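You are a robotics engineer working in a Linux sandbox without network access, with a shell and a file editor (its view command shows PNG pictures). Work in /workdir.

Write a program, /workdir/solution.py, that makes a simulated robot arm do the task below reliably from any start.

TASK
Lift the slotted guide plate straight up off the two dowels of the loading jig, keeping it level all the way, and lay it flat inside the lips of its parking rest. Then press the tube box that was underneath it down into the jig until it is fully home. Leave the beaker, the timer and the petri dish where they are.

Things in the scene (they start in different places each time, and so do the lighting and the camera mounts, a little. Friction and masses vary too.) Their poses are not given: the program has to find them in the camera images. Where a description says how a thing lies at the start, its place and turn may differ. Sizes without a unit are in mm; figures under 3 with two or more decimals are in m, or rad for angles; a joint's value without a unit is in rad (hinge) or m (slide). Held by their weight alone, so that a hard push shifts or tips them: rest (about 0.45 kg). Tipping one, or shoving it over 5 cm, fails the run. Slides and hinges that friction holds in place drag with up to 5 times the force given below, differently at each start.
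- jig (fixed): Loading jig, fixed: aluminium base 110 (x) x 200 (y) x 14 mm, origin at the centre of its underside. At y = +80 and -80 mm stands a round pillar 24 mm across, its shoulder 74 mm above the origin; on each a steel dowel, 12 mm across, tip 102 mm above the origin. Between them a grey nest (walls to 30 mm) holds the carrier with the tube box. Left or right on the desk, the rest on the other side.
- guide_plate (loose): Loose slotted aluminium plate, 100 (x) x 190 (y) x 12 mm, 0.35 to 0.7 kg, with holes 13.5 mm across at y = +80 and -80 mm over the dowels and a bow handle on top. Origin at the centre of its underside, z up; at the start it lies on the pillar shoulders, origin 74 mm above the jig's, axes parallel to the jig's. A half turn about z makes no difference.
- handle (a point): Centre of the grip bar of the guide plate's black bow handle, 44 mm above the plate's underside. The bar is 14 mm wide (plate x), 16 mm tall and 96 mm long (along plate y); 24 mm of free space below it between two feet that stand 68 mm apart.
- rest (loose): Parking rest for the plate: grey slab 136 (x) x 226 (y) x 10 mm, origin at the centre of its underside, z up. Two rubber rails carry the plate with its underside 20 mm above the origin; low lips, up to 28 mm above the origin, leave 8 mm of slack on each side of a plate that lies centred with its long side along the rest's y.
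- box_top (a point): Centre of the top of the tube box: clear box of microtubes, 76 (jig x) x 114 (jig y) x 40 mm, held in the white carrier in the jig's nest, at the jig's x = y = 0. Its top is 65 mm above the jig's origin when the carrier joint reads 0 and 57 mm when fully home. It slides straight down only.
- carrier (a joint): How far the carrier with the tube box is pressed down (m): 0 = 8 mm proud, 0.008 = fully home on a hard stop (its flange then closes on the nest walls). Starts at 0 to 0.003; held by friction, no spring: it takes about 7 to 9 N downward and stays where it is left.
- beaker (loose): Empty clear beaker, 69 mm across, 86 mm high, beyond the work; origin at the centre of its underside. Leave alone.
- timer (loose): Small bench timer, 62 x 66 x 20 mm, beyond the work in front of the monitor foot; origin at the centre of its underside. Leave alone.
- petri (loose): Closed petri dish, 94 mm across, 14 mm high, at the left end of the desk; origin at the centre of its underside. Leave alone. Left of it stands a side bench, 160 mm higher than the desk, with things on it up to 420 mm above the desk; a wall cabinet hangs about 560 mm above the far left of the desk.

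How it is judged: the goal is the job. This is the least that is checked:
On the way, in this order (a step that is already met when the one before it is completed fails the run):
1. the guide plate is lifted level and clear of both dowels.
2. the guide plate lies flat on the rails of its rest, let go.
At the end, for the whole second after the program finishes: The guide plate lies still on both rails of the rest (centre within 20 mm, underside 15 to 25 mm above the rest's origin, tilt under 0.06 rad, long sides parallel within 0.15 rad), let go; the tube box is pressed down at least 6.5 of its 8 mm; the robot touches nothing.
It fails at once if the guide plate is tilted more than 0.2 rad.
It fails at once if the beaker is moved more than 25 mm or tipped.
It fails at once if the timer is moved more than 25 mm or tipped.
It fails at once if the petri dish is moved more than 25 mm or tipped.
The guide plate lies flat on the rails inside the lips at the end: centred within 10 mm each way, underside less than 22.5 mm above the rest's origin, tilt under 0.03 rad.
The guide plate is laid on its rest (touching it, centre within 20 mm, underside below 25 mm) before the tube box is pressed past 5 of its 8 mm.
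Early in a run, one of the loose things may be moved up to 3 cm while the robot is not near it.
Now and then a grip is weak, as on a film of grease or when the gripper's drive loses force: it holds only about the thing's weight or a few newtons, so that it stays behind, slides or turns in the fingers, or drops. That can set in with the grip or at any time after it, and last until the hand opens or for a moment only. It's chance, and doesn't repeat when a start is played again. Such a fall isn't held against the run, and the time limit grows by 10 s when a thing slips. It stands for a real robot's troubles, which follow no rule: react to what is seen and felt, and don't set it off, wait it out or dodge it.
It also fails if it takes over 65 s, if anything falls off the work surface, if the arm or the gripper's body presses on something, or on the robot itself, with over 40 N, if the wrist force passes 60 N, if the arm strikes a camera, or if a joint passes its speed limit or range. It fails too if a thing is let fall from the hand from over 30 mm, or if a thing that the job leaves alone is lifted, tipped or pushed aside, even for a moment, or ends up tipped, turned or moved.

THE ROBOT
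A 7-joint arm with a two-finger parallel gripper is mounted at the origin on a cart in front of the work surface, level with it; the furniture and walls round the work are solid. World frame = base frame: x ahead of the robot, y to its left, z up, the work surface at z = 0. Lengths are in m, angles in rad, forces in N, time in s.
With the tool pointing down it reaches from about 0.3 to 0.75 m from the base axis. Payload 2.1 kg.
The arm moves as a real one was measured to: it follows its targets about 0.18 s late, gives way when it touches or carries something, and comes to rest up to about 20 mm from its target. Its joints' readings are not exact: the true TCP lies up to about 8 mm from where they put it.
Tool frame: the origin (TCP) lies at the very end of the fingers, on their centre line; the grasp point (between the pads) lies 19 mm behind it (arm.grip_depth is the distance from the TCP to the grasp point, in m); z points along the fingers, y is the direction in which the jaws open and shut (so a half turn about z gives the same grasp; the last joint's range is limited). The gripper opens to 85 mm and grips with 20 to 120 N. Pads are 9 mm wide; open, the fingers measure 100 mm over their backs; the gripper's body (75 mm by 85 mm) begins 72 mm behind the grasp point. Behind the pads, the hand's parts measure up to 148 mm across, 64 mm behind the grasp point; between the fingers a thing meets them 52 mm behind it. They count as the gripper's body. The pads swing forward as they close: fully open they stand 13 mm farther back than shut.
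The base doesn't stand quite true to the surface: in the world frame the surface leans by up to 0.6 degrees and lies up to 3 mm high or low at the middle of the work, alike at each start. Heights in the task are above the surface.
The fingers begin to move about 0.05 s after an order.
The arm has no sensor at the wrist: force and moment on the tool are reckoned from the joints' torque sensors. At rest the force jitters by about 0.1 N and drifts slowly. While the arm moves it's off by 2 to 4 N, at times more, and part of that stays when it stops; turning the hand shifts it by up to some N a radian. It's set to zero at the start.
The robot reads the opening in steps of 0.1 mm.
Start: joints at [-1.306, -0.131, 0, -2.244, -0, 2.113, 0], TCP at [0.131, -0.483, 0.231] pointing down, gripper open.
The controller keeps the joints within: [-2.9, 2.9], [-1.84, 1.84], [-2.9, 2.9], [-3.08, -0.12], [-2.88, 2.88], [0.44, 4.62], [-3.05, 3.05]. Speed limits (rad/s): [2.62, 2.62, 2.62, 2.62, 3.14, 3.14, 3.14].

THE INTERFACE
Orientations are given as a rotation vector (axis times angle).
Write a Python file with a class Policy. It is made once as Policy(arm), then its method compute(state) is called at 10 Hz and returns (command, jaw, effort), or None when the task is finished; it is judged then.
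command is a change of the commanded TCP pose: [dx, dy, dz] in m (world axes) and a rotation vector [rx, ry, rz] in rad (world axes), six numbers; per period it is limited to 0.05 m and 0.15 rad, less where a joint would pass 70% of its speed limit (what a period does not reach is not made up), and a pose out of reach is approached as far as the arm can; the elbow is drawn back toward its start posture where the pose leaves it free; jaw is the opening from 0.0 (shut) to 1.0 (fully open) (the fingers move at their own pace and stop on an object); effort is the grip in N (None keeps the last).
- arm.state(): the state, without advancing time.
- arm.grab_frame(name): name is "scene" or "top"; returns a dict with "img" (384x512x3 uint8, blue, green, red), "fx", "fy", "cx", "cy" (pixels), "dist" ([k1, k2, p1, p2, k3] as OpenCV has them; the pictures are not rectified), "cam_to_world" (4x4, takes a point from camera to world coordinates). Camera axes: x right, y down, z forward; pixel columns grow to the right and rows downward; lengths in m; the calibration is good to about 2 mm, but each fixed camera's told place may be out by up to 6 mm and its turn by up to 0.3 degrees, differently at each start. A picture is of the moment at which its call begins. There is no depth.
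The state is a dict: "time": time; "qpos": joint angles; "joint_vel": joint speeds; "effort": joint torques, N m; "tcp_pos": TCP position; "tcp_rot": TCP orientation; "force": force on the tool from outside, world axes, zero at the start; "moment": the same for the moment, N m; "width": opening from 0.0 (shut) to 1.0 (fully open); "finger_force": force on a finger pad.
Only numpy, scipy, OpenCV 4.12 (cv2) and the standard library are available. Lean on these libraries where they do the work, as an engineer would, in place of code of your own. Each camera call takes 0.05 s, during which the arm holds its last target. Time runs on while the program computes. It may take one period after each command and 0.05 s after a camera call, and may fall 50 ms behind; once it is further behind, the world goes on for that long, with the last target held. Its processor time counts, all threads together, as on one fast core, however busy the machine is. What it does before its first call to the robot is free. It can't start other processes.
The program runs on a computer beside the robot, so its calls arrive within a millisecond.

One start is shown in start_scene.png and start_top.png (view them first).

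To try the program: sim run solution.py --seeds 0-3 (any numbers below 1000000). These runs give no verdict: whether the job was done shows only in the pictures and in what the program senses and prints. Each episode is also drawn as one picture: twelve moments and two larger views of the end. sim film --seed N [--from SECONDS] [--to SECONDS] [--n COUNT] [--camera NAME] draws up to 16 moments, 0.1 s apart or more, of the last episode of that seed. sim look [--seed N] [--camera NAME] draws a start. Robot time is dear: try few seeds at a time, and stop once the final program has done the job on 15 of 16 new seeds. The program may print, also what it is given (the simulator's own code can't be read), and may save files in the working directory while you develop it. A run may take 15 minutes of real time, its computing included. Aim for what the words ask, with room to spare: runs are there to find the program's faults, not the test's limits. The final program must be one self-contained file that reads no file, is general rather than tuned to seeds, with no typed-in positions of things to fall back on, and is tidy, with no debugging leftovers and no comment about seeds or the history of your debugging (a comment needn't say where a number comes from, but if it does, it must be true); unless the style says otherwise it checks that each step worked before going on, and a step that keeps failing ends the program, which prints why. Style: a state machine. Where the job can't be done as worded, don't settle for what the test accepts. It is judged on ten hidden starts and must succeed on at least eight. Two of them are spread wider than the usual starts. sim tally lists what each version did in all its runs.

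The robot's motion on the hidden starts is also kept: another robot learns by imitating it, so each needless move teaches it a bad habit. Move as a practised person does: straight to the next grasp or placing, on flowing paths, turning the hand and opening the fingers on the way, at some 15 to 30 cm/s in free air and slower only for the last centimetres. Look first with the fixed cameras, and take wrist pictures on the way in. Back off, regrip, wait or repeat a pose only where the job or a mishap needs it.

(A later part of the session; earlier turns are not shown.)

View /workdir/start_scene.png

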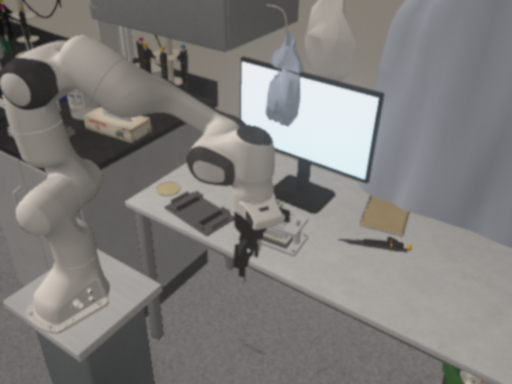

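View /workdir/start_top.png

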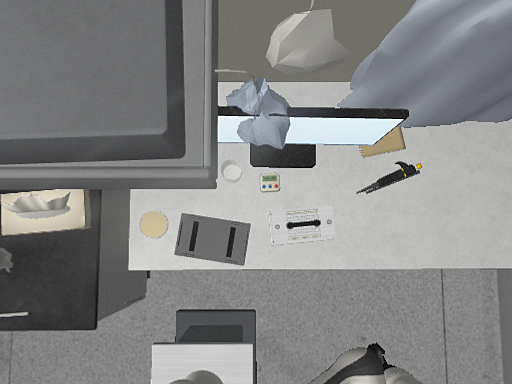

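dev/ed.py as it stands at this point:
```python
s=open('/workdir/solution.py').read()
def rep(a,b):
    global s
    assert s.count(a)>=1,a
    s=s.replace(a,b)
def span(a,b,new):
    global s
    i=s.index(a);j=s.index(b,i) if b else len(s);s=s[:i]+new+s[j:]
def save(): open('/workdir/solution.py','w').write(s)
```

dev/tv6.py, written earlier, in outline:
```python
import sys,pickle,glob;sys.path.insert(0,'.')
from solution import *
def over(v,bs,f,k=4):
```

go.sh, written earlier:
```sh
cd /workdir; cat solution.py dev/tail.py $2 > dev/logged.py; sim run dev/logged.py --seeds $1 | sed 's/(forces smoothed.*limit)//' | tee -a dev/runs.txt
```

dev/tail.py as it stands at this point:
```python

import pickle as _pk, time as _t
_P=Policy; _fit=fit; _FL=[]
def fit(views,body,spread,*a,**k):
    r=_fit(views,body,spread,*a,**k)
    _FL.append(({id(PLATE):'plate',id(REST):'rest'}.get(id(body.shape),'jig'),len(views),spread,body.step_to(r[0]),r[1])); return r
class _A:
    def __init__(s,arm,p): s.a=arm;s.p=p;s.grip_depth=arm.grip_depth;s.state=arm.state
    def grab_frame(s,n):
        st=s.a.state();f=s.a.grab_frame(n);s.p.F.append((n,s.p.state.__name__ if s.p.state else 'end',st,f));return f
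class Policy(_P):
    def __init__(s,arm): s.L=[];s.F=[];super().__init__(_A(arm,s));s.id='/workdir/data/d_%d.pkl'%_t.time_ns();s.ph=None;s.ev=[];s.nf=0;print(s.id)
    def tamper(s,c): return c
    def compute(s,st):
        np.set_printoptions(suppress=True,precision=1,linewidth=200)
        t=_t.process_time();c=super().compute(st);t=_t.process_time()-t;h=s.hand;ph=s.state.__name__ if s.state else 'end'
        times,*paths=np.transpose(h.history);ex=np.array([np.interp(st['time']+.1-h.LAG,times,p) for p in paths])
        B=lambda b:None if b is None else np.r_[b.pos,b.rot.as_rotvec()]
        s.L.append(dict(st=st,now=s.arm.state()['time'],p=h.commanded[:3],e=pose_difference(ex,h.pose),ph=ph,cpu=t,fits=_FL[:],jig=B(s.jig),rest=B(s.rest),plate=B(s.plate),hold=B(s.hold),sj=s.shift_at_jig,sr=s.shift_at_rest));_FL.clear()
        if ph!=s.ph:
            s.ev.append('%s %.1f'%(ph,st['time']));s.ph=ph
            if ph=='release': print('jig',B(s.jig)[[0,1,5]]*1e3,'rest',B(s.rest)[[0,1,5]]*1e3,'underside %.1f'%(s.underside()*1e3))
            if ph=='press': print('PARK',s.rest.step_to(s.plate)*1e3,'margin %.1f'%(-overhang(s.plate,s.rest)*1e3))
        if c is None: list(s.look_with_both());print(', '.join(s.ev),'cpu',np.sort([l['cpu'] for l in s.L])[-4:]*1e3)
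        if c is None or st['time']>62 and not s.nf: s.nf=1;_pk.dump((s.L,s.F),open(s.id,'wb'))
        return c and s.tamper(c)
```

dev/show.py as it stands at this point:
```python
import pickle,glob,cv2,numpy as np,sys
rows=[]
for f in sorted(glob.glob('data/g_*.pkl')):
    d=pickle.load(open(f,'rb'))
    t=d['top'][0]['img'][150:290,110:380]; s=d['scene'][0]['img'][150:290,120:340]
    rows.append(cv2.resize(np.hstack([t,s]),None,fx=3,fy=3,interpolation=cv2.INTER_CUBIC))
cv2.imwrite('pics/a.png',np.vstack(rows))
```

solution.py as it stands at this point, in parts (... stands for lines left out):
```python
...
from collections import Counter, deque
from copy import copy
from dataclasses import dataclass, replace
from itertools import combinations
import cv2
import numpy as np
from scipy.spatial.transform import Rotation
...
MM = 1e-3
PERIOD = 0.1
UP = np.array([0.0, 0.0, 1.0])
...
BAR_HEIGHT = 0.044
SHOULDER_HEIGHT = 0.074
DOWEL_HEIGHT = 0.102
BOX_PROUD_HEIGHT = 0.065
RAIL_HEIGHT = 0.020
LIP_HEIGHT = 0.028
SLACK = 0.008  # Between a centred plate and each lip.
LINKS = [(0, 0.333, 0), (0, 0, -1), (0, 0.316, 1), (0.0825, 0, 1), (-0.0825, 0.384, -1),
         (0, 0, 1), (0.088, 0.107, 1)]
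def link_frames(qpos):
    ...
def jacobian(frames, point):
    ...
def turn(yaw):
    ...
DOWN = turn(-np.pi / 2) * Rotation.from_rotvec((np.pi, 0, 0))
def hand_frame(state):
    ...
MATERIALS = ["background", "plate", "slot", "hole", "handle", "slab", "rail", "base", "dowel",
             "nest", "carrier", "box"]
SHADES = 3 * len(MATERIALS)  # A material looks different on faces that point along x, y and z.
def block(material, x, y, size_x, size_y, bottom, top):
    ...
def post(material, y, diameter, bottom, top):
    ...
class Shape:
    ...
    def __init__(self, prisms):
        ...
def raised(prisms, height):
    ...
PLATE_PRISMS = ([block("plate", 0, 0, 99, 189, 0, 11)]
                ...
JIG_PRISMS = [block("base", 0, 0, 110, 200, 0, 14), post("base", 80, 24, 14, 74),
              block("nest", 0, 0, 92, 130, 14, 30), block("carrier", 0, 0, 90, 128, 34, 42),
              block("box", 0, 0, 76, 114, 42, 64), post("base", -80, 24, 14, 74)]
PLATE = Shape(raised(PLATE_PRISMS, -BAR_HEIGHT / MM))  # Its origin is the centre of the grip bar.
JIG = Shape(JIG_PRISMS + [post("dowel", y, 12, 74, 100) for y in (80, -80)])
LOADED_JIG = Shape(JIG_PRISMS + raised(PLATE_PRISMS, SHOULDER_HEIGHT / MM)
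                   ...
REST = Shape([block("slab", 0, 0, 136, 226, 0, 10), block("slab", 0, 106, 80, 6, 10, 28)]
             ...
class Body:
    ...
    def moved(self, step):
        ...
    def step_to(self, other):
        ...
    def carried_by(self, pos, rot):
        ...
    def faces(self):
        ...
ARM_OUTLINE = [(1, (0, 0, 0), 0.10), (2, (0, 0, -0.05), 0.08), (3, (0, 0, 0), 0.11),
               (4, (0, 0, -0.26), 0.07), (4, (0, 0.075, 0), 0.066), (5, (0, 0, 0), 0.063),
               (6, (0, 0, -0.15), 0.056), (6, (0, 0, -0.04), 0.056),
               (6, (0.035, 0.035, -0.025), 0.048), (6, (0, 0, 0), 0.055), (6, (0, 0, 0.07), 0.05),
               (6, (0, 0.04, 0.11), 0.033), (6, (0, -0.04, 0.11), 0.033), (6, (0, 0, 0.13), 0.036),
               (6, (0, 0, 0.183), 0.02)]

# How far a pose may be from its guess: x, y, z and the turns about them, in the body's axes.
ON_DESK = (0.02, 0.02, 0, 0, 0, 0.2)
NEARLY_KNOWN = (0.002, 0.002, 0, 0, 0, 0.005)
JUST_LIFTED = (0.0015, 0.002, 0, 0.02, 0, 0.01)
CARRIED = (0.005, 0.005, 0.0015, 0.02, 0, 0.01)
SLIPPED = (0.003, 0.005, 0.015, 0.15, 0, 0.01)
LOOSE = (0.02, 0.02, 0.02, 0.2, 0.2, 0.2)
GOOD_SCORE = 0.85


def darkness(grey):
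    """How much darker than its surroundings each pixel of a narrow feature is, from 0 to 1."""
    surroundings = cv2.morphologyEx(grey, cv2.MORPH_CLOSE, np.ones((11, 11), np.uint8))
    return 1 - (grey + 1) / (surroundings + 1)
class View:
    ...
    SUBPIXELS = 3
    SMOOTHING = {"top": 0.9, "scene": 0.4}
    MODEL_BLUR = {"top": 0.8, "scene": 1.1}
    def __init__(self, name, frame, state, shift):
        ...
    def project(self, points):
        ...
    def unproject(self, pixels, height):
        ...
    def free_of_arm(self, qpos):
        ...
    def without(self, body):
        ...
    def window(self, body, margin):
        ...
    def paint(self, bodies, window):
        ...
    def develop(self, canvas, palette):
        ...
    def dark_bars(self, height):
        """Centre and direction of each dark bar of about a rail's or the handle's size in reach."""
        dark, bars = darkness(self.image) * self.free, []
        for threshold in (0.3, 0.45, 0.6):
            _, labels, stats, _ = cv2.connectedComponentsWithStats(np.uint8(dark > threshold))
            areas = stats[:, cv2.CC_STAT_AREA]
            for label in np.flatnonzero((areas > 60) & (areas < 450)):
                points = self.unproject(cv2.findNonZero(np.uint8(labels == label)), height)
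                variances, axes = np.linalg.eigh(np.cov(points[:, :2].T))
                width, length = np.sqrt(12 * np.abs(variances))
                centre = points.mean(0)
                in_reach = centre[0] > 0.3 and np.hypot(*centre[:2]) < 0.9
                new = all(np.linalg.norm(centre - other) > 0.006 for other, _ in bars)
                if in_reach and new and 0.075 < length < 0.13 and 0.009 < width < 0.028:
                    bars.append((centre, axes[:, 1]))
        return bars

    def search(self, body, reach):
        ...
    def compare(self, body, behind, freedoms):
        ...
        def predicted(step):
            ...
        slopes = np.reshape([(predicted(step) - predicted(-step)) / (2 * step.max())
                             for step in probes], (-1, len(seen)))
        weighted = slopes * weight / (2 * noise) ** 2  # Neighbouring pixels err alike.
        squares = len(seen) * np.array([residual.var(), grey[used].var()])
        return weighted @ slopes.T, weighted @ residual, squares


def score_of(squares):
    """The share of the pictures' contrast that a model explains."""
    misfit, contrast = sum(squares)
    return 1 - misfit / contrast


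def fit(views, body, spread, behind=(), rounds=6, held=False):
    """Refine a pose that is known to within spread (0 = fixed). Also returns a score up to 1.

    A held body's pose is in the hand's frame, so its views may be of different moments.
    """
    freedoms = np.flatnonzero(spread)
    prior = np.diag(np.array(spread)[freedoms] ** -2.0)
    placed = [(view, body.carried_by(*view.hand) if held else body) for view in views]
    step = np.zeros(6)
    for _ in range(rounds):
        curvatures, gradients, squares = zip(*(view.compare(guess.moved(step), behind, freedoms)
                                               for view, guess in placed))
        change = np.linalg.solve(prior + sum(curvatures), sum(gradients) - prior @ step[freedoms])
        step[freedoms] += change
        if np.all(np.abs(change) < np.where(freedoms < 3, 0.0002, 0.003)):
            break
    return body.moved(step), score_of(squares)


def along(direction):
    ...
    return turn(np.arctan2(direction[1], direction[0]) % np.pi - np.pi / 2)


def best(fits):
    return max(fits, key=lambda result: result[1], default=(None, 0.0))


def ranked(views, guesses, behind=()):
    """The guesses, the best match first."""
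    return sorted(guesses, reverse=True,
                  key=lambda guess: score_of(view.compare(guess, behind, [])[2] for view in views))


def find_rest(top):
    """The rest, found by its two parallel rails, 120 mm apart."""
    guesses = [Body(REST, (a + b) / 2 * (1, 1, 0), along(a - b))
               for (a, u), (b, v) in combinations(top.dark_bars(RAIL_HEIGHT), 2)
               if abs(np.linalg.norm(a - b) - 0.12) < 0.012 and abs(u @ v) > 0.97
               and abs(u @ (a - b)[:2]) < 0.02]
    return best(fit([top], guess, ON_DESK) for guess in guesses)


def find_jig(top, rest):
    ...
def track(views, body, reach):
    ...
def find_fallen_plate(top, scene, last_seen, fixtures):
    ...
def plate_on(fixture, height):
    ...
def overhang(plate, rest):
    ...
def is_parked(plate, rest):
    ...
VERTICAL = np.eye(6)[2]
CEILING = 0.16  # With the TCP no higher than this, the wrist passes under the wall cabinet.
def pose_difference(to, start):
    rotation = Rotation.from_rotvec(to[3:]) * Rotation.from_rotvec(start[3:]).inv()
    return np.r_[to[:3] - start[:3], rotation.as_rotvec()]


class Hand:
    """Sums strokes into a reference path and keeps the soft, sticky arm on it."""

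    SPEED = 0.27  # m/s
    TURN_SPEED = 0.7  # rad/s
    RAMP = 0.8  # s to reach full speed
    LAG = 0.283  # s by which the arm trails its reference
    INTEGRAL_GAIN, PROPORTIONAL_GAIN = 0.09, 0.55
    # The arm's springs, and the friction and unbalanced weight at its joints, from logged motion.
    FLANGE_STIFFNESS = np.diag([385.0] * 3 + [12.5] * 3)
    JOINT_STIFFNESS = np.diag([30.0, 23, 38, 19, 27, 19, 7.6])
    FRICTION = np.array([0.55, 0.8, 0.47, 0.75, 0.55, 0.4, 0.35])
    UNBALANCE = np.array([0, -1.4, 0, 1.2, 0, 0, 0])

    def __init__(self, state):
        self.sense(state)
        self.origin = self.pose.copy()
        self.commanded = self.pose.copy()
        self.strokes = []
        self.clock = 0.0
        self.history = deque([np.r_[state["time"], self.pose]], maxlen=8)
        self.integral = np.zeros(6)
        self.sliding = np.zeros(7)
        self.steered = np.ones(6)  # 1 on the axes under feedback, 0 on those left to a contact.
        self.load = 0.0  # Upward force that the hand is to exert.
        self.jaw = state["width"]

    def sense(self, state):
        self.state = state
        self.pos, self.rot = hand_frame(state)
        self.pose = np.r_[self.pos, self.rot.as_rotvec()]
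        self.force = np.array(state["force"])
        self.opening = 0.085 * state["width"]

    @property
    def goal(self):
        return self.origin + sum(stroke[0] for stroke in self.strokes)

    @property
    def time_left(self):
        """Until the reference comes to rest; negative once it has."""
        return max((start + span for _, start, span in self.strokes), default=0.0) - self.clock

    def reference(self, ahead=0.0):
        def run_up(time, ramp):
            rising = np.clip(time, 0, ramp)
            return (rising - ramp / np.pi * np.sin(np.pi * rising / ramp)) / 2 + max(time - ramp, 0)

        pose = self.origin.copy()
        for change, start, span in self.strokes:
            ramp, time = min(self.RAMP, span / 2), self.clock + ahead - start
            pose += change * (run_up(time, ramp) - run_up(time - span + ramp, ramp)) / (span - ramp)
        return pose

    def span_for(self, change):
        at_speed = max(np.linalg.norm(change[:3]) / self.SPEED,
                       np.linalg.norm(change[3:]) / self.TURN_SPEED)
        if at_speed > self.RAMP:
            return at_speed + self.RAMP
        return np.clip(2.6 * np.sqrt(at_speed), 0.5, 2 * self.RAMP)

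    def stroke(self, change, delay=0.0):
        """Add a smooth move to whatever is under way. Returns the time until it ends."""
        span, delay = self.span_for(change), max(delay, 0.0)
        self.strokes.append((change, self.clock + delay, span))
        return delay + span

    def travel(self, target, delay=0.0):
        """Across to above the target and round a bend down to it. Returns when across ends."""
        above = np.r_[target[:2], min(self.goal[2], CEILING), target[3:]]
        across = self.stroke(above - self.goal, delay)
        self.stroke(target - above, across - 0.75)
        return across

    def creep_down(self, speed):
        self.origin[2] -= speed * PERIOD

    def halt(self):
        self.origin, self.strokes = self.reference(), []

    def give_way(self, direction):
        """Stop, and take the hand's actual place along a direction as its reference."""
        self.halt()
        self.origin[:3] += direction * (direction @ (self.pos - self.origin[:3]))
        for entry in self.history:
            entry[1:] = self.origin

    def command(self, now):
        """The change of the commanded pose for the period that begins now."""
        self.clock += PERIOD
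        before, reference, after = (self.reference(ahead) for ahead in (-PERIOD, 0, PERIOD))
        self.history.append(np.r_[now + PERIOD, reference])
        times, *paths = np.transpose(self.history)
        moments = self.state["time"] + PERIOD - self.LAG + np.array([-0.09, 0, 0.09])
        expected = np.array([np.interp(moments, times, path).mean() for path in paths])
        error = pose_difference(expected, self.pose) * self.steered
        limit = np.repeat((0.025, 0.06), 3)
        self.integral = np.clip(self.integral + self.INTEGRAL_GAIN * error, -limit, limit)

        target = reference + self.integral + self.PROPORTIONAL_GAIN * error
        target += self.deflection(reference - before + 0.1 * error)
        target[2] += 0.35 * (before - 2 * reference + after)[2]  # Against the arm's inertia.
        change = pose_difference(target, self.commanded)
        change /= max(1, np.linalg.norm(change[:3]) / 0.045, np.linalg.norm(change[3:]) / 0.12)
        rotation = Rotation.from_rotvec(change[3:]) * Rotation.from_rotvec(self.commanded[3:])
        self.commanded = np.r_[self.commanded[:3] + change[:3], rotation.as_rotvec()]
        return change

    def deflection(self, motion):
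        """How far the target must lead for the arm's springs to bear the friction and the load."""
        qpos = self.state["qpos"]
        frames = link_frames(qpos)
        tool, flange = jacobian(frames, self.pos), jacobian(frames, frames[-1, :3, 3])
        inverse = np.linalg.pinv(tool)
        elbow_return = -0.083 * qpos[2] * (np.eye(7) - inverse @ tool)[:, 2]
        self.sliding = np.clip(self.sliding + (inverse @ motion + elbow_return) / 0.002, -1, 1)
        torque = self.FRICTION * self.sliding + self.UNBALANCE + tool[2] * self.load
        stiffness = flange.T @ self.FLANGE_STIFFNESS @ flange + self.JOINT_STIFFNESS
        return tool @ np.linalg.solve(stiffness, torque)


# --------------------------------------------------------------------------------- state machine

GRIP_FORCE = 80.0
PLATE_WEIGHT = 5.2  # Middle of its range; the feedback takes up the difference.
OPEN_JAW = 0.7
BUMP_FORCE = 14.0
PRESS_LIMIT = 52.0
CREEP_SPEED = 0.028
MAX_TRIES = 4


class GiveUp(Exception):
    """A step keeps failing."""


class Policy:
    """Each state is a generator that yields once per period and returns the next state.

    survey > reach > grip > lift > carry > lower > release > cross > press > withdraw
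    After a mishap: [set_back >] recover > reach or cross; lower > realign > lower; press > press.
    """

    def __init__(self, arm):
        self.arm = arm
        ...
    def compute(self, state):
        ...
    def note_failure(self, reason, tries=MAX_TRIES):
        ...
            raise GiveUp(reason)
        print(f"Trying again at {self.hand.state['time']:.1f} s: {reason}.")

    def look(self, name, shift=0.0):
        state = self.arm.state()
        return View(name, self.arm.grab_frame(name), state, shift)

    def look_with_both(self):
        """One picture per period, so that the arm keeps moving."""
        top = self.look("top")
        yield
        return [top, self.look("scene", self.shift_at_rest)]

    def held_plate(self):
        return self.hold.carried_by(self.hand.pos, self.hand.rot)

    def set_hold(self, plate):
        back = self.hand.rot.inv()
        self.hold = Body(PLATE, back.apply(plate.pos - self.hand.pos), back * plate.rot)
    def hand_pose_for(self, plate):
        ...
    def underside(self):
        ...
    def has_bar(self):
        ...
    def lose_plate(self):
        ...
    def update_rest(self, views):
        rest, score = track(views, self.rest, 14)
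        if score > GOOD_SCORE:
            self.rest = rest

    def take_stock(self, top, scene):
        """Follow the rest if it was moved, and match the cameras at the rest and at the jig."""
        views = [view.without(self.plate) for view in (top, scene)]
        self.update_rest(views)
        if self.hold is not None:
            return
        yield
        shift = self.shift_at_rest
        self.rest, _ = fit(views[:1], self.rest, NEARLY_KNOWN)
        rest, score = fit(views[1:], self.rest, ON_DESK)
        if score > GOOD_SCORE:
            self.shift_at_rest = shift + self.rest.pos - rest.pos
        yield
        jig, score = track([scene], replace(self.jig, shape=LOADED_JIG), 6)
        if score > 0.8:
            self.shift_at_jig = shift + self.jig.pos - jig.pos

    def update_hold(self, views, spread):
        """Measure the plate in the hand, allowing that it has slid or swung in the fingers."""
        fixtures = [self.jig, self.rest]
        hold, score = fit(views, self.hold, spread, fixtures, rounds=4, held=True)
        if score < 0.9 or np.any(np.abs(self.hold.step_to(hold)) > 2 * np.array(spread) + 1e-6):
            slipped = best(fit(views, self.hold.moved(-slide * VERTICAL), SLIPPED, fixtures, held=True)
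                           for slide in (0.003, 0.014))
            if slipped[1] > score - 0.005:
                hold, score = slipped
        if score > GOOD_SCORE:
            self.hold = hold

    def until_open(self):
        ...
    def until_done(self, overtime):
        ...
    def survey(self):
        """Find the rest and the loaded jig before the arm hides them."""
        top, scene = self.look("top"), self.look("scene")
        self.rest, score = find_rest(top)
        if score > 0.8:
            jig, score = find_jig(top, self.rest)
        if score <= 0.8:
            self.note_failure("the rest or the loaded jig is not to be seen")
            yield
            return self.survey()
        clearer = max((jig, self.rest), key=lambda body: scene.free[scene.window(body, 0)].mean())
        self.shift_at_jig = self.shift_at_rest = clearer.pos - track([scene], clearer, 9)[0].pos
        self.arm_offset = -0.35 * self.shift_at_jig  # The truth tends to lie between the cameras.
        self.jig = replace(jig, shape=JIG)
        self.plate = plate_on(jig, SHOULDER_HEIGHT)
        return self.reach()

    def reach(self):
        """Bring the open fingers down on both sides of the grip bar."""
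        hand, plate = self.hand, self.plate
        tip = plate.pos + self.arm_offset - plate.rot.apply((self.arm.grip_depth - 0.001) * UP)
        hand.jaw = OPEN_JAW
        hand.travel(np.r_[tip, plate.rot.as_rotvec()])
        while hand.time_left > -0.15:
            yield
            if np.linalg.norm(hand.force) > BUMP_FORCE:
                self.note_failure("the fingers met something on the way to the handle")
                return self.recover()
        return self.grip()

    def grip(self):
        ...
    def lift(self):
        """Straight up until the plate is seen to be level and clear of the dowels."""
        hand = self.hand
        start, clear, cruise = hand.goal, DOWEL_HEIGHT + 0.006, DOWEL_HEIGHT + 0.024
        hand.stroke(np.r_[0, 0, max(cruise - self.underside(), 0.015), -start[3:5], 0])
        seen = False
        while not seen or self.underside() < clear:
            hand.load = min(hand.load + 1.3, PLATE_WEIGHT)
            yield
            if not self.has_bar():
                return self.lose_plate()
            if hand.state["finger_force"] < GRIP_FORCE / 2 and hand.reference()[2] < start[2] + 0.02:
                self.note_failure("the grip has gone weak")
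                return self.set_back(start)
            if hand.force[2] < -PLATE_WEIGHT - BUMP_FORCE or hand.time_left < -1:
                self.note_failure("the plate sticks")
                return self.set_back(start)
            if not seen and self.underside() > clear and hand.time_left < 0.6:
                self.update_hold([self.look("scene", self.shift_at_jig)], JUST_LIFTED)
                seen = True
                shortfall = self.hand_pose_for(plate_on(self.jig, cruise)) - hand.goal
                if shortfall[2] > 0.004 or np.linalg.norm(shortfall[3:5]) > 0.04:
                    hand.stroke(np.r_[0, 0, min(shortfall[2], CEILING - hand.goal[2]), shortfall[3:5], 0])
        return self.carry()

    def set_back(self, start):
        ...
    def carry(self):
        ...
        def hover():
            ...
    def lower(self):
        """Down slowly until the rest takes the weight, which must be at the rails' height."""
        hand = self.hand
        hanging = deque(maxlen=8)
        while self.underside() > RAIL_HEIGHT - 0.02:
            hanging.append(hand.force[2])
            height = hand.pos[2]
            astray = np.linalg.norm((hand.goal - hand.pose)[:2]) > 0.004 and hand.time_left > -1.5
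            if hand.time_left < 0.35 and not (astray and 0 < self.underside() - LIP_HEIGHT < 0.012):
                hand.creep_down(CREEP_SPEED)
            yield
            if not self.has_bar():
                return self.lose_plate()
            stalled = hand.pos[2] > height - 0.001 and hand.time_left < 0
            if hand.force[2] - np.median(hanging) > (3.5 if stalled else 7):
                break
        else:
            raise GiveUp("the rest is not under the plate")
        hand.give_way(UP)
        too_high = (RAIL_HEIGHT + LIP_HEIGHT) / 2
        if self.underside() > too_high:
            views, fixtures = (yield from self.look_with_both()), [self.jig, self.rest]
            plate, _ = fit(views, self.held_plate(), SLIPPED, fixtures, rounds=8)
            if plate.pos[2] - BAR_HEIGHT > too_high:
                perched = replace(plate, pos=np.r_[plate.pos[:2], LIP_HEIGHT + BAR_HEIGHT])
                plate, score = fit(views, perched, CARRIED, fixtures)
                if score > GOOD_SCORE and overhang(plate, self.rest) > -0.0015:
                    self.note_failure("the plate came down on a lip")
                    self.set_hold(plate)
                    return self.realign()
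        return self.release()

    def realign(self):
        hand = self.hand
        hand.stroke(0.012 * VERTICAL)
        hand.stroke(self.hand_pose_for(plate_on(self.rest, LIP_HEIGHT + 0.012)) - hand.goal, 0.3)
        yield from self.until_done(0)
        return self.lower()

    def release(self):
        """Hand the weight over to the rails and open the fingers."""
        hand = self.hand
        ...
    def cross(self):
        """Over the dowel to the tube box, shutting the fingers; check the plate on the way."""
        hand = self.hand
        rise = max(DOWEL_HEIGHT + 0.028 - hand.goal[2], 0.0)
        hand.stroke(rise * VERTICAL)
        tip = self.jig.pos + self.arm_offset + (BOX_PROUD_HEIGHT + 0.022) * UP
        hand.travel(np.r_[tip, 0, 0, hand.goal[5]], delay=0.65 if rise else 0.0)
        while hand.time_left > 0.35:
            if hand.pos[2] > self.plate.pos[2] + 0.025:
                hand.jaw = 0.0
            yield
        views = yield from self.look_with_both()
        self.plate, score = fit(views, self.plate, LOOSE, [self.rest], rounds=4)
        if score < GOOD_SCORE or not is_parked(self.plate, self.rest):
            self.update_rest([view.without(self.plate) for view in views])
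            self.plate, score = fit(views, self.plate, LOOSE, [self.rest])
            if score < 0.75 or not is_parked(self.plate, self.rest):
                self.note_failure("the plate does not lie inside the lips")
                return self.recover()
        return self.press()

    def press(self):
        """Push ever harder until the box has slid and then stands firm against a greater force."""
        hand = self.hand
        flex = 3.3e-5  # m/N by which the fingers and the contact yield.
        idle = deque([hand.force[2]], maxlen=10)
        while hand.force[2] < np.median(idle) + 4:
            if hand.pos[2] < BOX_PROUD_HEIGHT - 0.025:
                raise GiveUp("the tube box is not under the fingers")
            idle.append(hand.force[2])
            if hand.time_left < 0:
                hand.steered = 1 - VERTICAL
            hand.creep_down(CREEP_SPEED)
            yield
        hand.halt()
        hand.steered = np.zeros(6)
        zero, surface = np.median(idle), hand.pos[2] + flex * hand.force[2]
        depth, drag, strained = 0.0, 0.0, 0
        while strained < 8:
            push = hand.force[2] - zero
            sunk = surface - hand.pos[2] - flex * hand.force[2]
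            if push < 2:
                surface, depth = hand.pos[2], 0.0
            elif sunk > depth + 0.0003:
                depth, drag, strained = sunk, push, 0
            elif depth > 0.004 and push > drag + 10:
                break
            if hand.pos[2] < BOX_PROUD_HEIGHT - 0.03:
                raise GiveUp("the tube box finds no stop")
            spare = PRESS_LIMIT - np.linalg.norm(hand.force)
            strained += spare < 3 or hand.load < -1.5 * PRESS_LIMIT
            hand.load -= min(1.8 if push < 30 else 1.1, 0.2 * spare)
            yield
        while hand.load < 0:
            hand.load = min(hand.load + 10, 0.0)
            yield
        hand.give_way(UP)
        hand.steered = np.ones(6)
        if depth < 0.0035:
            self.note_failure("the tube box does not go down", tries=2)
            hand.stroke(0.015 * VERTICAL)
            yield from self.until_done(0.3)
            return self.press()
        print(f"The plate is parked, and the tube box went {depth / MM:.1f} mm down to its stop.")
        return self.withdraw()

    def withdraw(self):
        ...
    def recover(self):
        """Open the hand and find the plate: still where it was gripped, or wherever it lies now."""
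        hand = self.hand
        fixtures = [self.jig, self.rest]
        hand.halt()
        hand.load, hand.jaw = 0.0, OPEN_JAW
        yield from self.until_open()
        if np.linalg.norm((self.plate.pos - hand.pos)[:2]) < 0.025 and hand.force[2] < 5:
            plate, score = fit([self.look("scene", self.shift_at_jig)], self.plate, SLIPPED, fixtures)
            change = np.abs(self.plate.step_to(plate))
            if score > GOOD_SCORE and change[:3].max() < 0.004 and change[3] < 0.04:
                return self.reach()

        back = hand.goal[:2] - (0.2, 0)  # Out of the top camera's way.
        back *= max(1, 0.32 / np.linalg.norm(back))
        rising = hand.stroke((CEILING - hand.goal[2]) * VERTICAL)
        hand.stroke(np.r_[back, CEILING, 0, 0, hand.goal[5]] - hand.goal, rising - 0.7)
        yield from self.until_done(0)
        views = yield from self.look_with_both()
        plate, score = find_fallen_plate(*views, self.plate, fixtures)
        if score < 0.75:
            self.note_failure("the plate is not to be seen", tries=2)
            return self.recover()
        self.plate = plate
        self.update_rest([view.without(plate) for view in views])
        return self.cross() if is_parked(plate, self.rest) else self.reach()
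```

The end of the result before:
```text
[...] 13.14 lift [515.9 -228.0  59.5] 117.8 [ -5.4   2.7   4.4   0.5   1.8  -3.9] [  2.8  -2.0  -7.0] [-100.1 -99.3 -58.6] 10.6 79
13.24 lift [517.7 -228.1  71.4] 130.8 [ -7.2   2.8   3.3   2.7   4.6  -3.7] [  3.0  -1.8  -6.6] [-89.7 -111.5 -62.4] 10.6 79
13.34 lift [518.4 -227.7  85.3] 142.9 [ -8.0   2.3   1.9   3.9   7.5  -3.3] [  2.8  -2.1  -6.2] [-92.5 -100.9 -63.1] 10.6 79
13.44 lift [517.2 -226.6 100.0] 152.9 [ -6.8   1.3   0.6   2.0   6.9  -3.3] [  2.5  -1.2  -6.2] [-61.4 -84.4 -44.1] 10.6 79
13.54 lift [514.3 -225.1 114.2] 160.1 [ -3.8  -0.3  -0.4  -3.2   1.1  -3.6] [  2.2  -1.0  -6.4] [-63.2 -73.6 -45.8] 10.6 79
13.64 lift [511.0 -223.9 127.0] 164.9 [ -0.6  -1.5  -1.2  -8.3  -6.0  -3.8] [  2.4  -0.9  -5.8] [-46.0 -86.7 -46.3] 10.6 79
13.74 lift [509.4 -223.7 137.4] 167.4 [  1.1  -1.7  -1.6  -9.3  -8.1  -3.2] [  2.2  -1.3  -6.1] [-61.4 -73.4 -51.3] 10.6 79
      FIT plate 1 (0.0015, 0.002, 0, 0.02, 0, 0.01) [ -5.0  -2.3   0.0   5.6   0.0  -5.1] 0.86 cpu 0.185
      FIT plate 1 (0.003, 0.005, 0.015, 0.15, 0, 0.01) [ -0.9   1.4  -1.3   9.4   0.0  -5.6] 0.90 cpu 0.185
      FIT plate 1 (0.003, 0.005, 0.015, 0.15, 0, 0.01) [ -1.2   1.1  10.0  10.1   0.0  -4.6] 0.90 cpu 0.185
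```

```bash
cd /workdir/dev; python3 - <<'E'
from ed import *
rep("CARRIED = (0.005, 0.005, 0.0015,","CARRIED = (0.006, 0.006, 0.0012,")
rep("SLIPPED = (0.003, 0.005,","SLIPPED = (0.0015, 0.002,")
rep("0.075 < length","0.06 < length")
rep("along(a - b))","along((-u[1], u[0])))")
rep("abs(u @ (a - b)[:2]) < 0.02","abs(u @ (a - b)[:2]) < 0.025")
rep("        if score > 0.8:\n            jig, score","        if score > FAIR_SCORE:\n            jig, score");rep("if score <= 0.8:","if score <= FAIR_SCORE:")
rep("GOOD_SCORE = 0.85","GOOD_SCORE, FAIR_SCORE = 0.85, 0.7");rep("        if score < 0.75:\n","        if score < FAIR_SCORE:\n")
rep("        if score > 0.8:\n            self.shift_at_jig","        if score > GOOD_SCORE:\n            self.shift_at_jig")
span("            slipped = best(","            if slipped[1]",'''            guesses = [self.hold.moved((0, 0, -slide, swing, 0, 0))
                       for slide in (0.002, 0.009, 0.016) for swing in (-0.1, 0, 0.1)]
            guess = ranked(views[-1:], guesses, fixtures, held=True)[0]
            slipped = fit(views, guess, SLIPPED, fixtures, held=True)
''')
span("def ranked(","def find_rest",'''def ranked(views, guesses, behind=(), held=False):
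    """The guesses, the best match first."""
    return sorted(guesses, key=lambda guess: -fit(views, guess, np.zeros(6), behind, held=held)[1])


''')
span("def score_of(","def fit(","")
rep("    return body.moved(step), score_of(squares)","    misfit, contrast = sum(squares)\n    return body.moved(step), 1 - misfit / contrast")
rep('''Also returns a score up to 1.

    A held body's pose is in the hand's frame, so its views may be of different moments.''','''Returns the body and a score.

    The score is the share of the pictures' contrast that the model explains. A held body's pose
    is in the hand's frame, so its views may be of different moments.''')
rep("    def look_with_both(self):",'''    def look_at_hand(self):
        return self.look("scene", self.shift_at_rest if self.over(self.rest, 0.15) else self.shift_at_jig)

    def look_with_both(self):''')
rep('self.look("scene", self.shift_at_jig)','self.look_at_hand()')
rep("    def held_plate(self):",'''    def over(self, body, within):
        return np.linalg.norm((body.pos - self.hand.pos)[:2]) < within

    def held_plate(self):''')
rep("np.linalg.norm((self.plate.pos - hand.pos)[:2]) < 0.025","self.over(self.plate, 0.025)")
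span("    def travel(","    def creep_down",'''    def travel(self, target, height=0.0):
        """Up to a height, across and down to the target, round bends. Returns when across ends."""
        rise = height - self.goal[2]
        delay = self.stroke(rise * VERTICAL) - self.BEND if rise > 0.001 else 0.0
        above = np.r_[target[:2], min(self.goal[2], CEILING), target[3:]]
        across = self.stroke(above - self.goal, delay)
        self.stroke(target - above, across - self.BEND)
        return across

''')
rep("    LAG = ","    BEND = 0.75  # s by which the strokes on either side of a bend overlap\n    LAG = ")
rep("plate.rot.as_rotvec()])","plate.rot.as_rotvec()], 0.0 if self.over(plate, 0.025) else CEILING)")
span("        rising = hand.stroke(","        yield from self.until_done(0)\n        views","        hand.travel(np.r_[back, CEILING, 0, 0, hand.goal[5]], CEILING)\n")
rep("        start, clear, cruise = hand.goal, DOWEL_HEIGHT + 0.006, DOWEL_HEIGHT + 0.024","        obstacle = LIP_HEIGHT if self.over(self.rest, 0.04) else DOWEL_HEIGHT\n        start, clear, cruise = hand.goal, obstacle + 0.006, obstacle + 0.024")
rep("until the rest takes the weight, which must be at the rails' height.","until the rest takes the weight.")
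span("        too_high = ","    def realign",'''        return self.check_seat()

    def check_seat(self):
        """See that the plate is between the lips; height alone can't tell, as it pivots on one."""
        self.hand.steered = 1 - VERTICAL
        views, fixtures = (yield from self.look_with_both()), [self.jig, self.rest]
        plate = self.held_plate()
        if self.underside() > (RAIL_HEIGHT + LIP_HEIGHT) / 2:
            plate, _ = fit(views, plate, SLIPPED, fixtures)
        height = np.clip(plate.pos[2], RAIL_HEIGHT + BAR_HEIGHT, LIP_HEIGHT + BAR_HEIGHT)
        plate, score = fit(views, replace(plate, pos=np.r_[plate.pos[:2], height]), CARRIED, fixtures, 10)
        if score > GOOD_SCORE and overhang(plate, self.rest) > -0.0005:
            self.note_failure("the plate came down on a lip")
            self.set_hold(plate)
            return self.realign()
        return self.release()

''')
rep('''    def realign(self):
        hand = self.hand
''','''    def realign(self):
        """Just off the lip and over to the middle."""
        hand = self.hand
        hand.steered = np.ones(6)
''')
rep("carry > lower > release","carry > lower > check_seat > release");rep("[set_back >] recover > reach or cross; lower > realign > lower; press > press.","[set_back >] recover > reach or cross; realign > lower; cross > reach.")
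span("        rise = max(DOWEL_HEIGHT + 0.028","    def press",'''        tip = self.jig.pos + self.arm_offset + (BOX_PROUD_HEIGHT + 0.018) * UP
        hand.travel(np.r_[tip, 0, 0, hand.goal[5]], DOWEL_HEIGHT + 0.028)
        while hand.time_left > 0.45:
            if hand.pos[2] > self.plate.pos[2] + 0.025:
                hand.jaw = 0.0
            yield
        views = yield from self.look_with_both()
        self.plate, score = fit(views, self.plate, LOOSE, [self.rest], rounds=3)
        yield
        if score < 0.93 or not is_parked(self.plate, self.rest):
            self.plate, score = fit(views, self.plate, LOOSE, [self.rest], rounds=10)
        self.update_rest([view.without(self.plate) for view in views])
        if score > FAIR_SCORE and is_parked(self.plate, self.rest):
            return self.press()
        self.note_failure("the plate does not lie inside the lips")
        return self.reach() if score > GOOD_SCORE else self.recover()

''')
rep("depth, drag, strained = 0.0, 0.0, 0\n","depth, drag, push, strained = 0.0, 0.0, 0.0, 0\n")
rep("            push = hand.force[2] - zero\n","            last_push, push = push, hand.force[2] - zero\n            ramp = 1.8 if push < 28 else 1.0\n")
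rep("depth, drag, strained = sunk, push, 0\n","depth, drag, strained = sunk, min(push, last_push), 0\n                ramp = 0.5  # It slides: keep it slow, so that it meets the stop gently.\n")
rep("min(1.8 if push < 30 else 1.1, 0.2 * spare)","min(ramp, 0.2 * spare)")
save()
t=open('tail.py').read()
t=t.replace("    _FL.append","    if np.any(spread): _FL.append")
open('tail.py','w').write(t)
E
cd ..; cat > dev/tv7.py <<'E'
import sys;sys.path.insert(0,'dev')
from tv6 import *
for fn in sorted(glob.glob('data/g_*.pkl')):
    d=pickle.load(open(fn,'rb'));f=d['top'][1];top=View('top',f,d['state'],0);r,s=find_rest(top);j,s2=find_jig(top,r);o=['%.2f %.2f'%(s,s2)]
    for b,cut,z in((r,.055,.02),(r,.035,.02),(j,.03,.086)):
        g=dict(f,img=f['img'].copy());u,v=top.project(b.pos+[cut,-.02,z]).astype(int);g['img'][v-30:v,u-42:u]=55
        t=View('top',g,d['state'],0);x,sc=find_rest(t) if b is r else find_jig(t,r)
        o+=['%.2f'%sc,None if x is None else b.step_to(x)[[0,1,5]]*1e3]
    print(*o)
E
python3 dev/tv7.py; bash dev/go.sh 11-18
```

```text
0.98 0.96 0.86 [ -0.3   0.0   2.1] 0.69 [ -0.3   0.1   1.5] 0.68 [ -0.2   0.1   1.4]
0.97 0.96 0.93 [ -0.4  -0.0   2.6] 0.71 [ -0.4   0.0   5.2] 0.49 [173.8 -100.8 533.9]
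0.93 0.93 0.75 [ -1.8  -0.0  13.4] 0.54 [ -2.6  -0.1  17.8] 0.58 [ -0.5  -0.0  11.7]
0.98 0.98 0.93 [ -0.2  -0.0   2.0] 0.75 [ -0.2  -0.0   1.3] 0.51 [226.8 -515.2 632.8]
0.94 0.92 0.72 [ -2.2  -0.0  11.6] 0.54 [ -4.0  -0.0  16.3] 0.51 [ -0.6  -0.0  16.3]
0.96 0.95 0.90 [ -0.9  -0.0   4.8] 0.67 [ -0.9  -0.1   5.6] 0.57 [ -0.4  -0.1  14.0]
0.97 0.98 0.81 [ -0.7  -0.0   7.4] 0.62 [ -1.1  -0.1  13.4] 0.51 [249.8 -416.4 590.3]
0.96 0.96 0.71 [ -0.8  -0.0   9.2] 0.49 [ -2.2  -0.0  26.5] 0.51 [219.8 -472.5 463.8]
0.94 0.95 0.86 [ -0.9  -0.1   0.3] 0.63 [ -2.1  -0.0   9.5] 0.61 [143.6 795.4 315.6]
0.95 0.97 0.86 [ -1.4  -0.0   9.3] 0.60 [ -1.8  -0.1  12.4] 0.68 [ -0.3   0.0  11.4]
0.97 0.97 0.89 [ -0.3  -0.0   0.8] 0.68 [ -0.8  -0.0   5.4] 0.51 [254.8 -510.7 565.2]
0.98 0.96 0.84 [  0.1  -0.0   0.2] 0.73 [ -0.0  -0.0   3.4] 0.51 [167.1 -427.2 607.5]
0.97 0.97 0.77 [ -0.6   0.1   4.9] 0.63 [ -1.1   0.2   8.5] 0.60 [ -8.5 762.9 612.6]
0.94 0.97 0.73 [ -0.4  -0.0   0.6] 0.55 [ -0.8   0.0   5.4] 0.52 [187.3 -241.8 522.6]
0.94 0.96 0.93 [ -0.1   0.0  -0.1] 0.75 [ -0.3   0.0   2.1] 0.66 [ -0.3  -0.0   6.5]
0.92 0.96 0.74 [ -3.1  -0.3  15.9] 0.47 [ -4.3  -0.0  29.3] 0.51 [184.1 -405.7 615.5]
0.97 0.94 0.90 [ -0.4   0.1   1.0] 0.67 [ -0.6   0.1   4.7] 0.63 [-78.2 765.8 470.5]
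0.97 0.96 0.92 [ -0.7  -0.0   5.4] 0.63 [ -0.8  -0.1   7.0] 0.52 [ 82.8 611.5 568.7]
0.96 0.96 0.89 [ -1.0  -0.0   7.3] 0.61 [ -1.0   0.0   9.5] 0.52 [165.5 -177.1 606.0]
0.97 0.96 0.92 [ -0.5   0.1   5.1] 0.69 [ -0.4   0.2   4.6] 0.52 [198.5 -184.5 593.6]
seed 11: stopped at 0.10 s: the program stopped with an error, or used up its computing time (0.1 s)
  peaks : {'wrist_N': 0.05, 'joint_speed': 0.0}
  printed:
    Traceback (most recent call last):
      File "/workdir/dev/logged.py", line 982, in compute
        t=_t.process_time();c=super().compute(st);t=_t.process_time()-t;h=s.hand;ph=s.state.__name__ if s.state else 'end'
                              ~~~~~~~~~~~~~~~^^^^
      File "/workdir/dev/logged.py", line 599, in compute
        next(self.state)
        ~~~~^^^^^^^^^^^^
      File "/workdir/dev/logged.py", line 713, in survey
        self.shift_at_jig = self.shift_at_rest = clearer.pos - track([scene], clearer, 9)[0].pos
                                                               ~~~~~^^^^^^^^^^^^^^^^^^^^^
      File "/workdir/dev/logged.py", line 389, in track
        return fit(views, ranked(views, guesses)[0], ON_DESK)
                          ~~~~~~^^^^^^^^^^^^^^^^
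      File "/workdir/dev/logged.py", line 366, in ranked
        return sorted(guesses, key=lambda guess: -fit(views, guess, np.zeros(6), behind, held=held)[1])
      File "/workdir/dev/logged.py", line 366, in <lambda>
        return sorted(guesses, key=lambda guess: -fit(views, guess, np.zeros(6), behind, held=held)[1])
                                                  ~~~~~~~~~~~~~~~~~~~~~~~~~~~~~~~~~~~~~~~~~~~~~~~~~^^^
    TypeError: 'NoneType' object is not subscriptable
    /workdir/data/d_1799218351283278007.pkl
seed 12: stopped at 0.10 s: the program stopped with an error, or used up its computing time (0.1 s)
  peaks : {'wrist_N': 0.05, 'joint_speed': 0.0}
  printed:
    Traceback (most recent call last):
      File "/workdir/dev/logged.py", line 982, in compute
        t=_t.process_time();c=super().compute(st);t=_t.process_time()-t;h=s.hand;ph=s.state.__name__ if s.state else 'end'
                              ~~~~~~~~~~~~~~~^^^^
      File "/workdir/dev/logged.py", line 599, in compute
        next(self.state)
        ~~~~^^^^^^^^^^^^
      File "/workdir/dev/logged.py", line 713, in survey
        self.shift_at_jig = self.shift_at_rest = clearer.pos - track([scene], clearer, 9)[0].pos
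                                                               ~~~~~^^^^^^^^^^^^^^^^^^^^^
      File "/workdir/dev/logged.py", line 389, in track
        return fit(views, ranked(views, guesses)[0], ON_DESK)
                          ~~~~~~^^^^^^^^^^^^^^^^
      File "/workdir/dev/logged.py", line 366, in ranked
        return sorted(guesses, key=lambda guess: -fit(views, guess, np.zeros(6), behind, held=held)[1])
      File "/workdir/dev/logged.py", line 366, in <lambda>
        return sorted(guesses, key=lambda guess: -fit(views, guess, np.zeros(6), behind, held=held)[1])
                                                  ~~~~~~~~~~~~~~~~~~~~~~~~~~~~~~~~~~~~~~~~~~~~~~~~~^^^
    TypeError: 'NoneType' object is not subscriptable
    /workdir/data/d_1799218351161324627.pkl
seed 13: stopped at 0.10 s: the program stopped with an error, or used up its computing time (0.1 s)
  peaks : {'wrist_N': 0.05, 'joint_speed': 0.0}
  printed:
    Traceback (most recent call last):
      File "/workdir/dev/logged.py", line 982, in compute
        t=_t.process_time();c=super().compute(st);t=_t.process_time()-t;h=s.hand;ph=s.state.__name__ if s.state else 'end'
                              ~~~~~~~~~~~~~~~^^^^
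      File "/workdir/dev/logged.py", line 599, in compute
        next(self.state)
        ~~~~^^^^^^^^^^^^
      File "/workdir/dev/logged.py", line 713, in survey
        self.shift_at_jig = self.shift_at_rest = clearer.pos - track([scene], clearer, 9)[0].pos
                                                               ~~~~~^^^^^^^^^^^^^^^^^^^^^
      File "/workdir/dev/logged.py", line 389, in track
        return fit(views, ranked(views, guesses)[0], ON_DESK)
                          ~~~~~~^^^^^^^^^^^^^^^^
      File "/workdir/dev/logged.py", line 366, in ranked
        return sorted(guesses, key=lambda guess: -fit(views, guess, np.zeros(6), behind, held=held)[1])
      File "/workdir/dev/logged.py", line 366, in <lambda>
        return sorted(guesses, key=lambda guess: -fit(views, guess, np.zeros(6), behind, held=held)[1])
                                                  ~~~~~~~~~~~~~~~~~~~~~~~~~~~~~~~~~~~~~~~~~~~~~~~~~^^^
    TypeError: 'NoneType' object is not subscriptable
    /workdir/data/d_1799218351375629274.pkl
seed 14: stopped at 0.10 s: the program stopped with an error, or used up its computing time (0.1 s)
  peaks : {'wrist_N': 0.05, 'joint_speed': 0.0}
  printed:
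    Traceback (most recent call last):
      File "/workdir/dev/logged.py", line 982, in compute
        t=_t.process_time();c=super().compute(st);t=_t.process_time()-t;h=s.hand;ph=s.state.__name__ if s.state else 'end'
                              ~~~~~~~~~~~~~~~^^^^
      File "/workdir/dev/logged.py", line 599, in compute
        next(self.state)
        ~~~~^^^^^^^^^^^^
      File "/workdir/dev/logged.py", line 713, in survey
        self.shift_at_jig = self.shift_at_rest = clearer.pos - track([scene], clearer, 9)[0].pos
                                                               ~~~~~^^^^^^^^^^^^^^^^^^^^^
      File "/workdir/dev/logged.py", line 389, in track
        return fit(views, ranked(views, guesses)[0], ON_DESK)
                          ~~~~~~^^^^^^^^^^^^^^^^
      File "/workdir/dev/logged.py", line 366, in ranked
        return sorted(guesses, key=lambda guess: -fit(views, guess, np.zeros(6), behind, held=held)[1])
      File "/workdir/dev/logged.py", line 366, in <lambda>
        return sorted(guesses, key=lambda guess: -fit(views, guess, np.zeros(6), behind, held=held)[1])
                                                  ~~~~~~~~~~~~~~~~~~~~~~~~~~~~~~~~~~~~~~~~~~~~~~~~~^^^
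    TypeError: 'NoneType' object is not subscriptable
    /workdir/data/d_1799218351616176225.pkl
seed 15: stopped at 0.10 s: the program stopped with an error, or used up its computing time (0.1 s)
  peaks : {'wrist_N': 0.05, 'joint_speed': 0.0}
  printed:
    Traceback (most recent call last):
      File "/workdir/dev/logged.py", line 982, in compute
        t=_t.process_time();c=super().compute(st);t=_t.process_time()-t;h=s.hand;ph=s.state.__name__ if s.state else 'end'
                              ~~~~~~~~~~~~~~~^^^^
      File "/workdir/dev/logged.py", line 599, in compute
        next(self.state)
        ~~~~^^^^^^^^^^^^
      File "/workdir/dev/logged.py", line 713, in survey
        self.shift_at_jig = self.shift_at_rest = clearer.pos - track([scene], clearer, 9)[0].pos
                                                               ~~~~~^^^^^^^^^^^^^^^^^^^^^
      File "/workdir/dev/logged.py", line 389, in track
        return fit(views, ranked(views, guesses)[0], ON_DESK)
                          ~~~~~~^^^^^^^^^^^^^^^^
      File "/workdir/dev/logged.py", line 366, in ranked
        return sorted(guesses, key=lambda guess: -fit(views, guess, np.zeros(6), behind, held=held)[1])
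      File "/workdir/dev/logged.py", line 366, in <lambda>
        return sorted(guesses, key=lambda guess: -fit(views, guess, np.zeros(6), behind, held=held)[1])
                                                  ~~~~~~~~~~~~~~~~~~~~~~~~~~~~~~~~~~~~~~~~~~~~~~~~~^^^
    TypeError: 'NoneType' object is not subscriptable
    /workdir/data/d_1799218356798436653.pkl
seed 16: stopped at 0.10 s: the program stopped with an error, or used up its computing time (0.1 s)
  peaks : {'wrist_N': 0.05, 'joint_speed': 0.0}
  printed:
    Traceback (most recent call last):
      File "/workdir/dev/logged.py", line 982, in compute
        t=_t.process_time();c=super().compute(st);t=_t.process_time()-t;h=s.hand;ph=s.state.__name__ if s.state else 'end'
                              ~~~~~~~~~~~~~~~^^^^
      File "/workdir/dev/logged.py", line 599, in compute
        next(self.state)
        ~~~~^^^^^^^^^^^^
      File "/workdir/dev/logged.py", line 713, in survey
        self.shift_at_jig = self.shift_at_rest = clearer.pos - track([scene], clearer, 9)[0].pos
                                                               ~~~~~^^^^^^^^^^^^^^^^^^^^^
      File "/workdir/dev/logged.py", line 389, in track
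        return fit(views, ranked(views, guesses)[0], ON_DESK)
                          ~~~~~~^^^^^^^^^^^^^^^^
      File "/workdir/dev/logged.py", line 366, in ranked
        return sorted(guesses, key=lambda guess: -fit(views, guess, np.zeros(6), behind, held=held)[1])
      File "/workdir/dev/logged.py", line 366, in <lambda>
        return sorted(guesses, key=lambda guess: -fit(views, guess, np.zeros(6), behind, held=held)[1])
                                                  ~~~~~~~~~~~~~~~~~~~~~~~~~~~~~~~~~~~~~~~~~~~~~~~~~^^^
    TypeError: 'NoneType' object is not subscriptable
    /workdir/data/d_1799218356425385831.pkl
seed 17: stopped at 0.10 s: the program stopped with an error, or used up its computing time (0.1 s)
  peaks : {'wrist_N': 0.05, 'joint_speed': 0.0}
  printed:
    Traceback (most recent call last):
      File "/workdir/dev/logged.py", line 982, in compute
        t=_t.process_time();c=super().compute(st);t=_t.process_time()-t;h=s.hand;ph=s.state.__name__ if s.state else 'end'
                              ~~~~~~~~~~~~~~~^^^^
      File "/workdir/dev/logged.py", line 599, in compute
        next(self.state)
        ~~~~^^^^^^^^^^^^
      File "/workdir/dev/logged.py", line 713, in survey
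        self.shift_at_jig = self.shift_at_rest = clearer.pos - track([scene], clearer, 9)[0].pos
                                                               ~~~~~^^^^^^^^^^^^^^^^^^^^^
      File "/workdir/dev/logged.py", line 389, in track
        return fit(views, ranked(views, guesses)[0], ON_DESK)
                          ~~~~~~^^^^^^^^^^^^^^^^
      File "/workdir/dev/logged.py", line 366, in ranked
        return sorted(guesses, key=lambda guess: -fit(views, guess, np.zeros(6), behind, held=held)[1])
      File "/workdir/dev/logged.py", line 366, in <lambda>
        return sorted(guesses, key=lambda guess: -fit(views, guess, np.zeros(6), behind, held=held)[1])
                                                  ~~~~~~~~~~~~~~~~~~~~~~~~~~~~~~~~~~~~~~~~~~~~~~~~~^^^
    TypeError: 'NoneType' object is not subscriptable
    /workdir/data/d_1799218357231963115.pkl
seed 18: stopped at 0.10 s: the program stopped with an error, or used up its computing time (0.1 s)
  peaks : {'wrist_N': 0.05, 'joint_speed': 0.0}
  printed:
    Traceback (most recent call last):
      File "/workdir/dev/logged.py", line 982, in compute
        t=_t.process_time();c=super().compute(st);t=_t.process_time()-t;h=s.hand;ph=s.state.__name__ if s.state else 'end'
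                              ~~~~~~~~~~~~~~~^^^^
      File "/workdir/dev/logged.py", line 599, in compute
        next(self.state)
        ~~~~^^^^^^^^^^^^
      File "/workdir/dev/logged.py", line 713, in survey
        self.shift_at_jig = self.shift_at_rest = clearer.pos - track([scene], clearer, 9)[0].pos
                                                               ~~~~~^^^^^^^^^^^^^^^^^^^^^
      File "/workdir/dev/logged.py", line 389, in track
        return fit(views, ranked(views, guesses)[0], ON_DESK)
                          ~~~~~~^^^^^^^^^^^^^^^^
      File "/workdir/dev/logged.py", line 366, in ranked
        return sorted(guesses, key=lambda guess: -fit(views, guess, np.zeros(6), behind, held=held)[1])
      File "/workdir/dev/logged.py", line 366, in <lambda>
        return sorted(guesses, key=lambda guess: -fit(views, guess, np.zeros(6), behind, held=held)[1])
                                                  ~~~~~~~~~~~~~~~~~~~~~~~~~~~~~~~~~~~~~~~~~~~~~~~~~^^^
    TypeError: 'NoneType' object is not subscriptable
    /workdir/data/d_1799218357741615586.pkl
8 run
```

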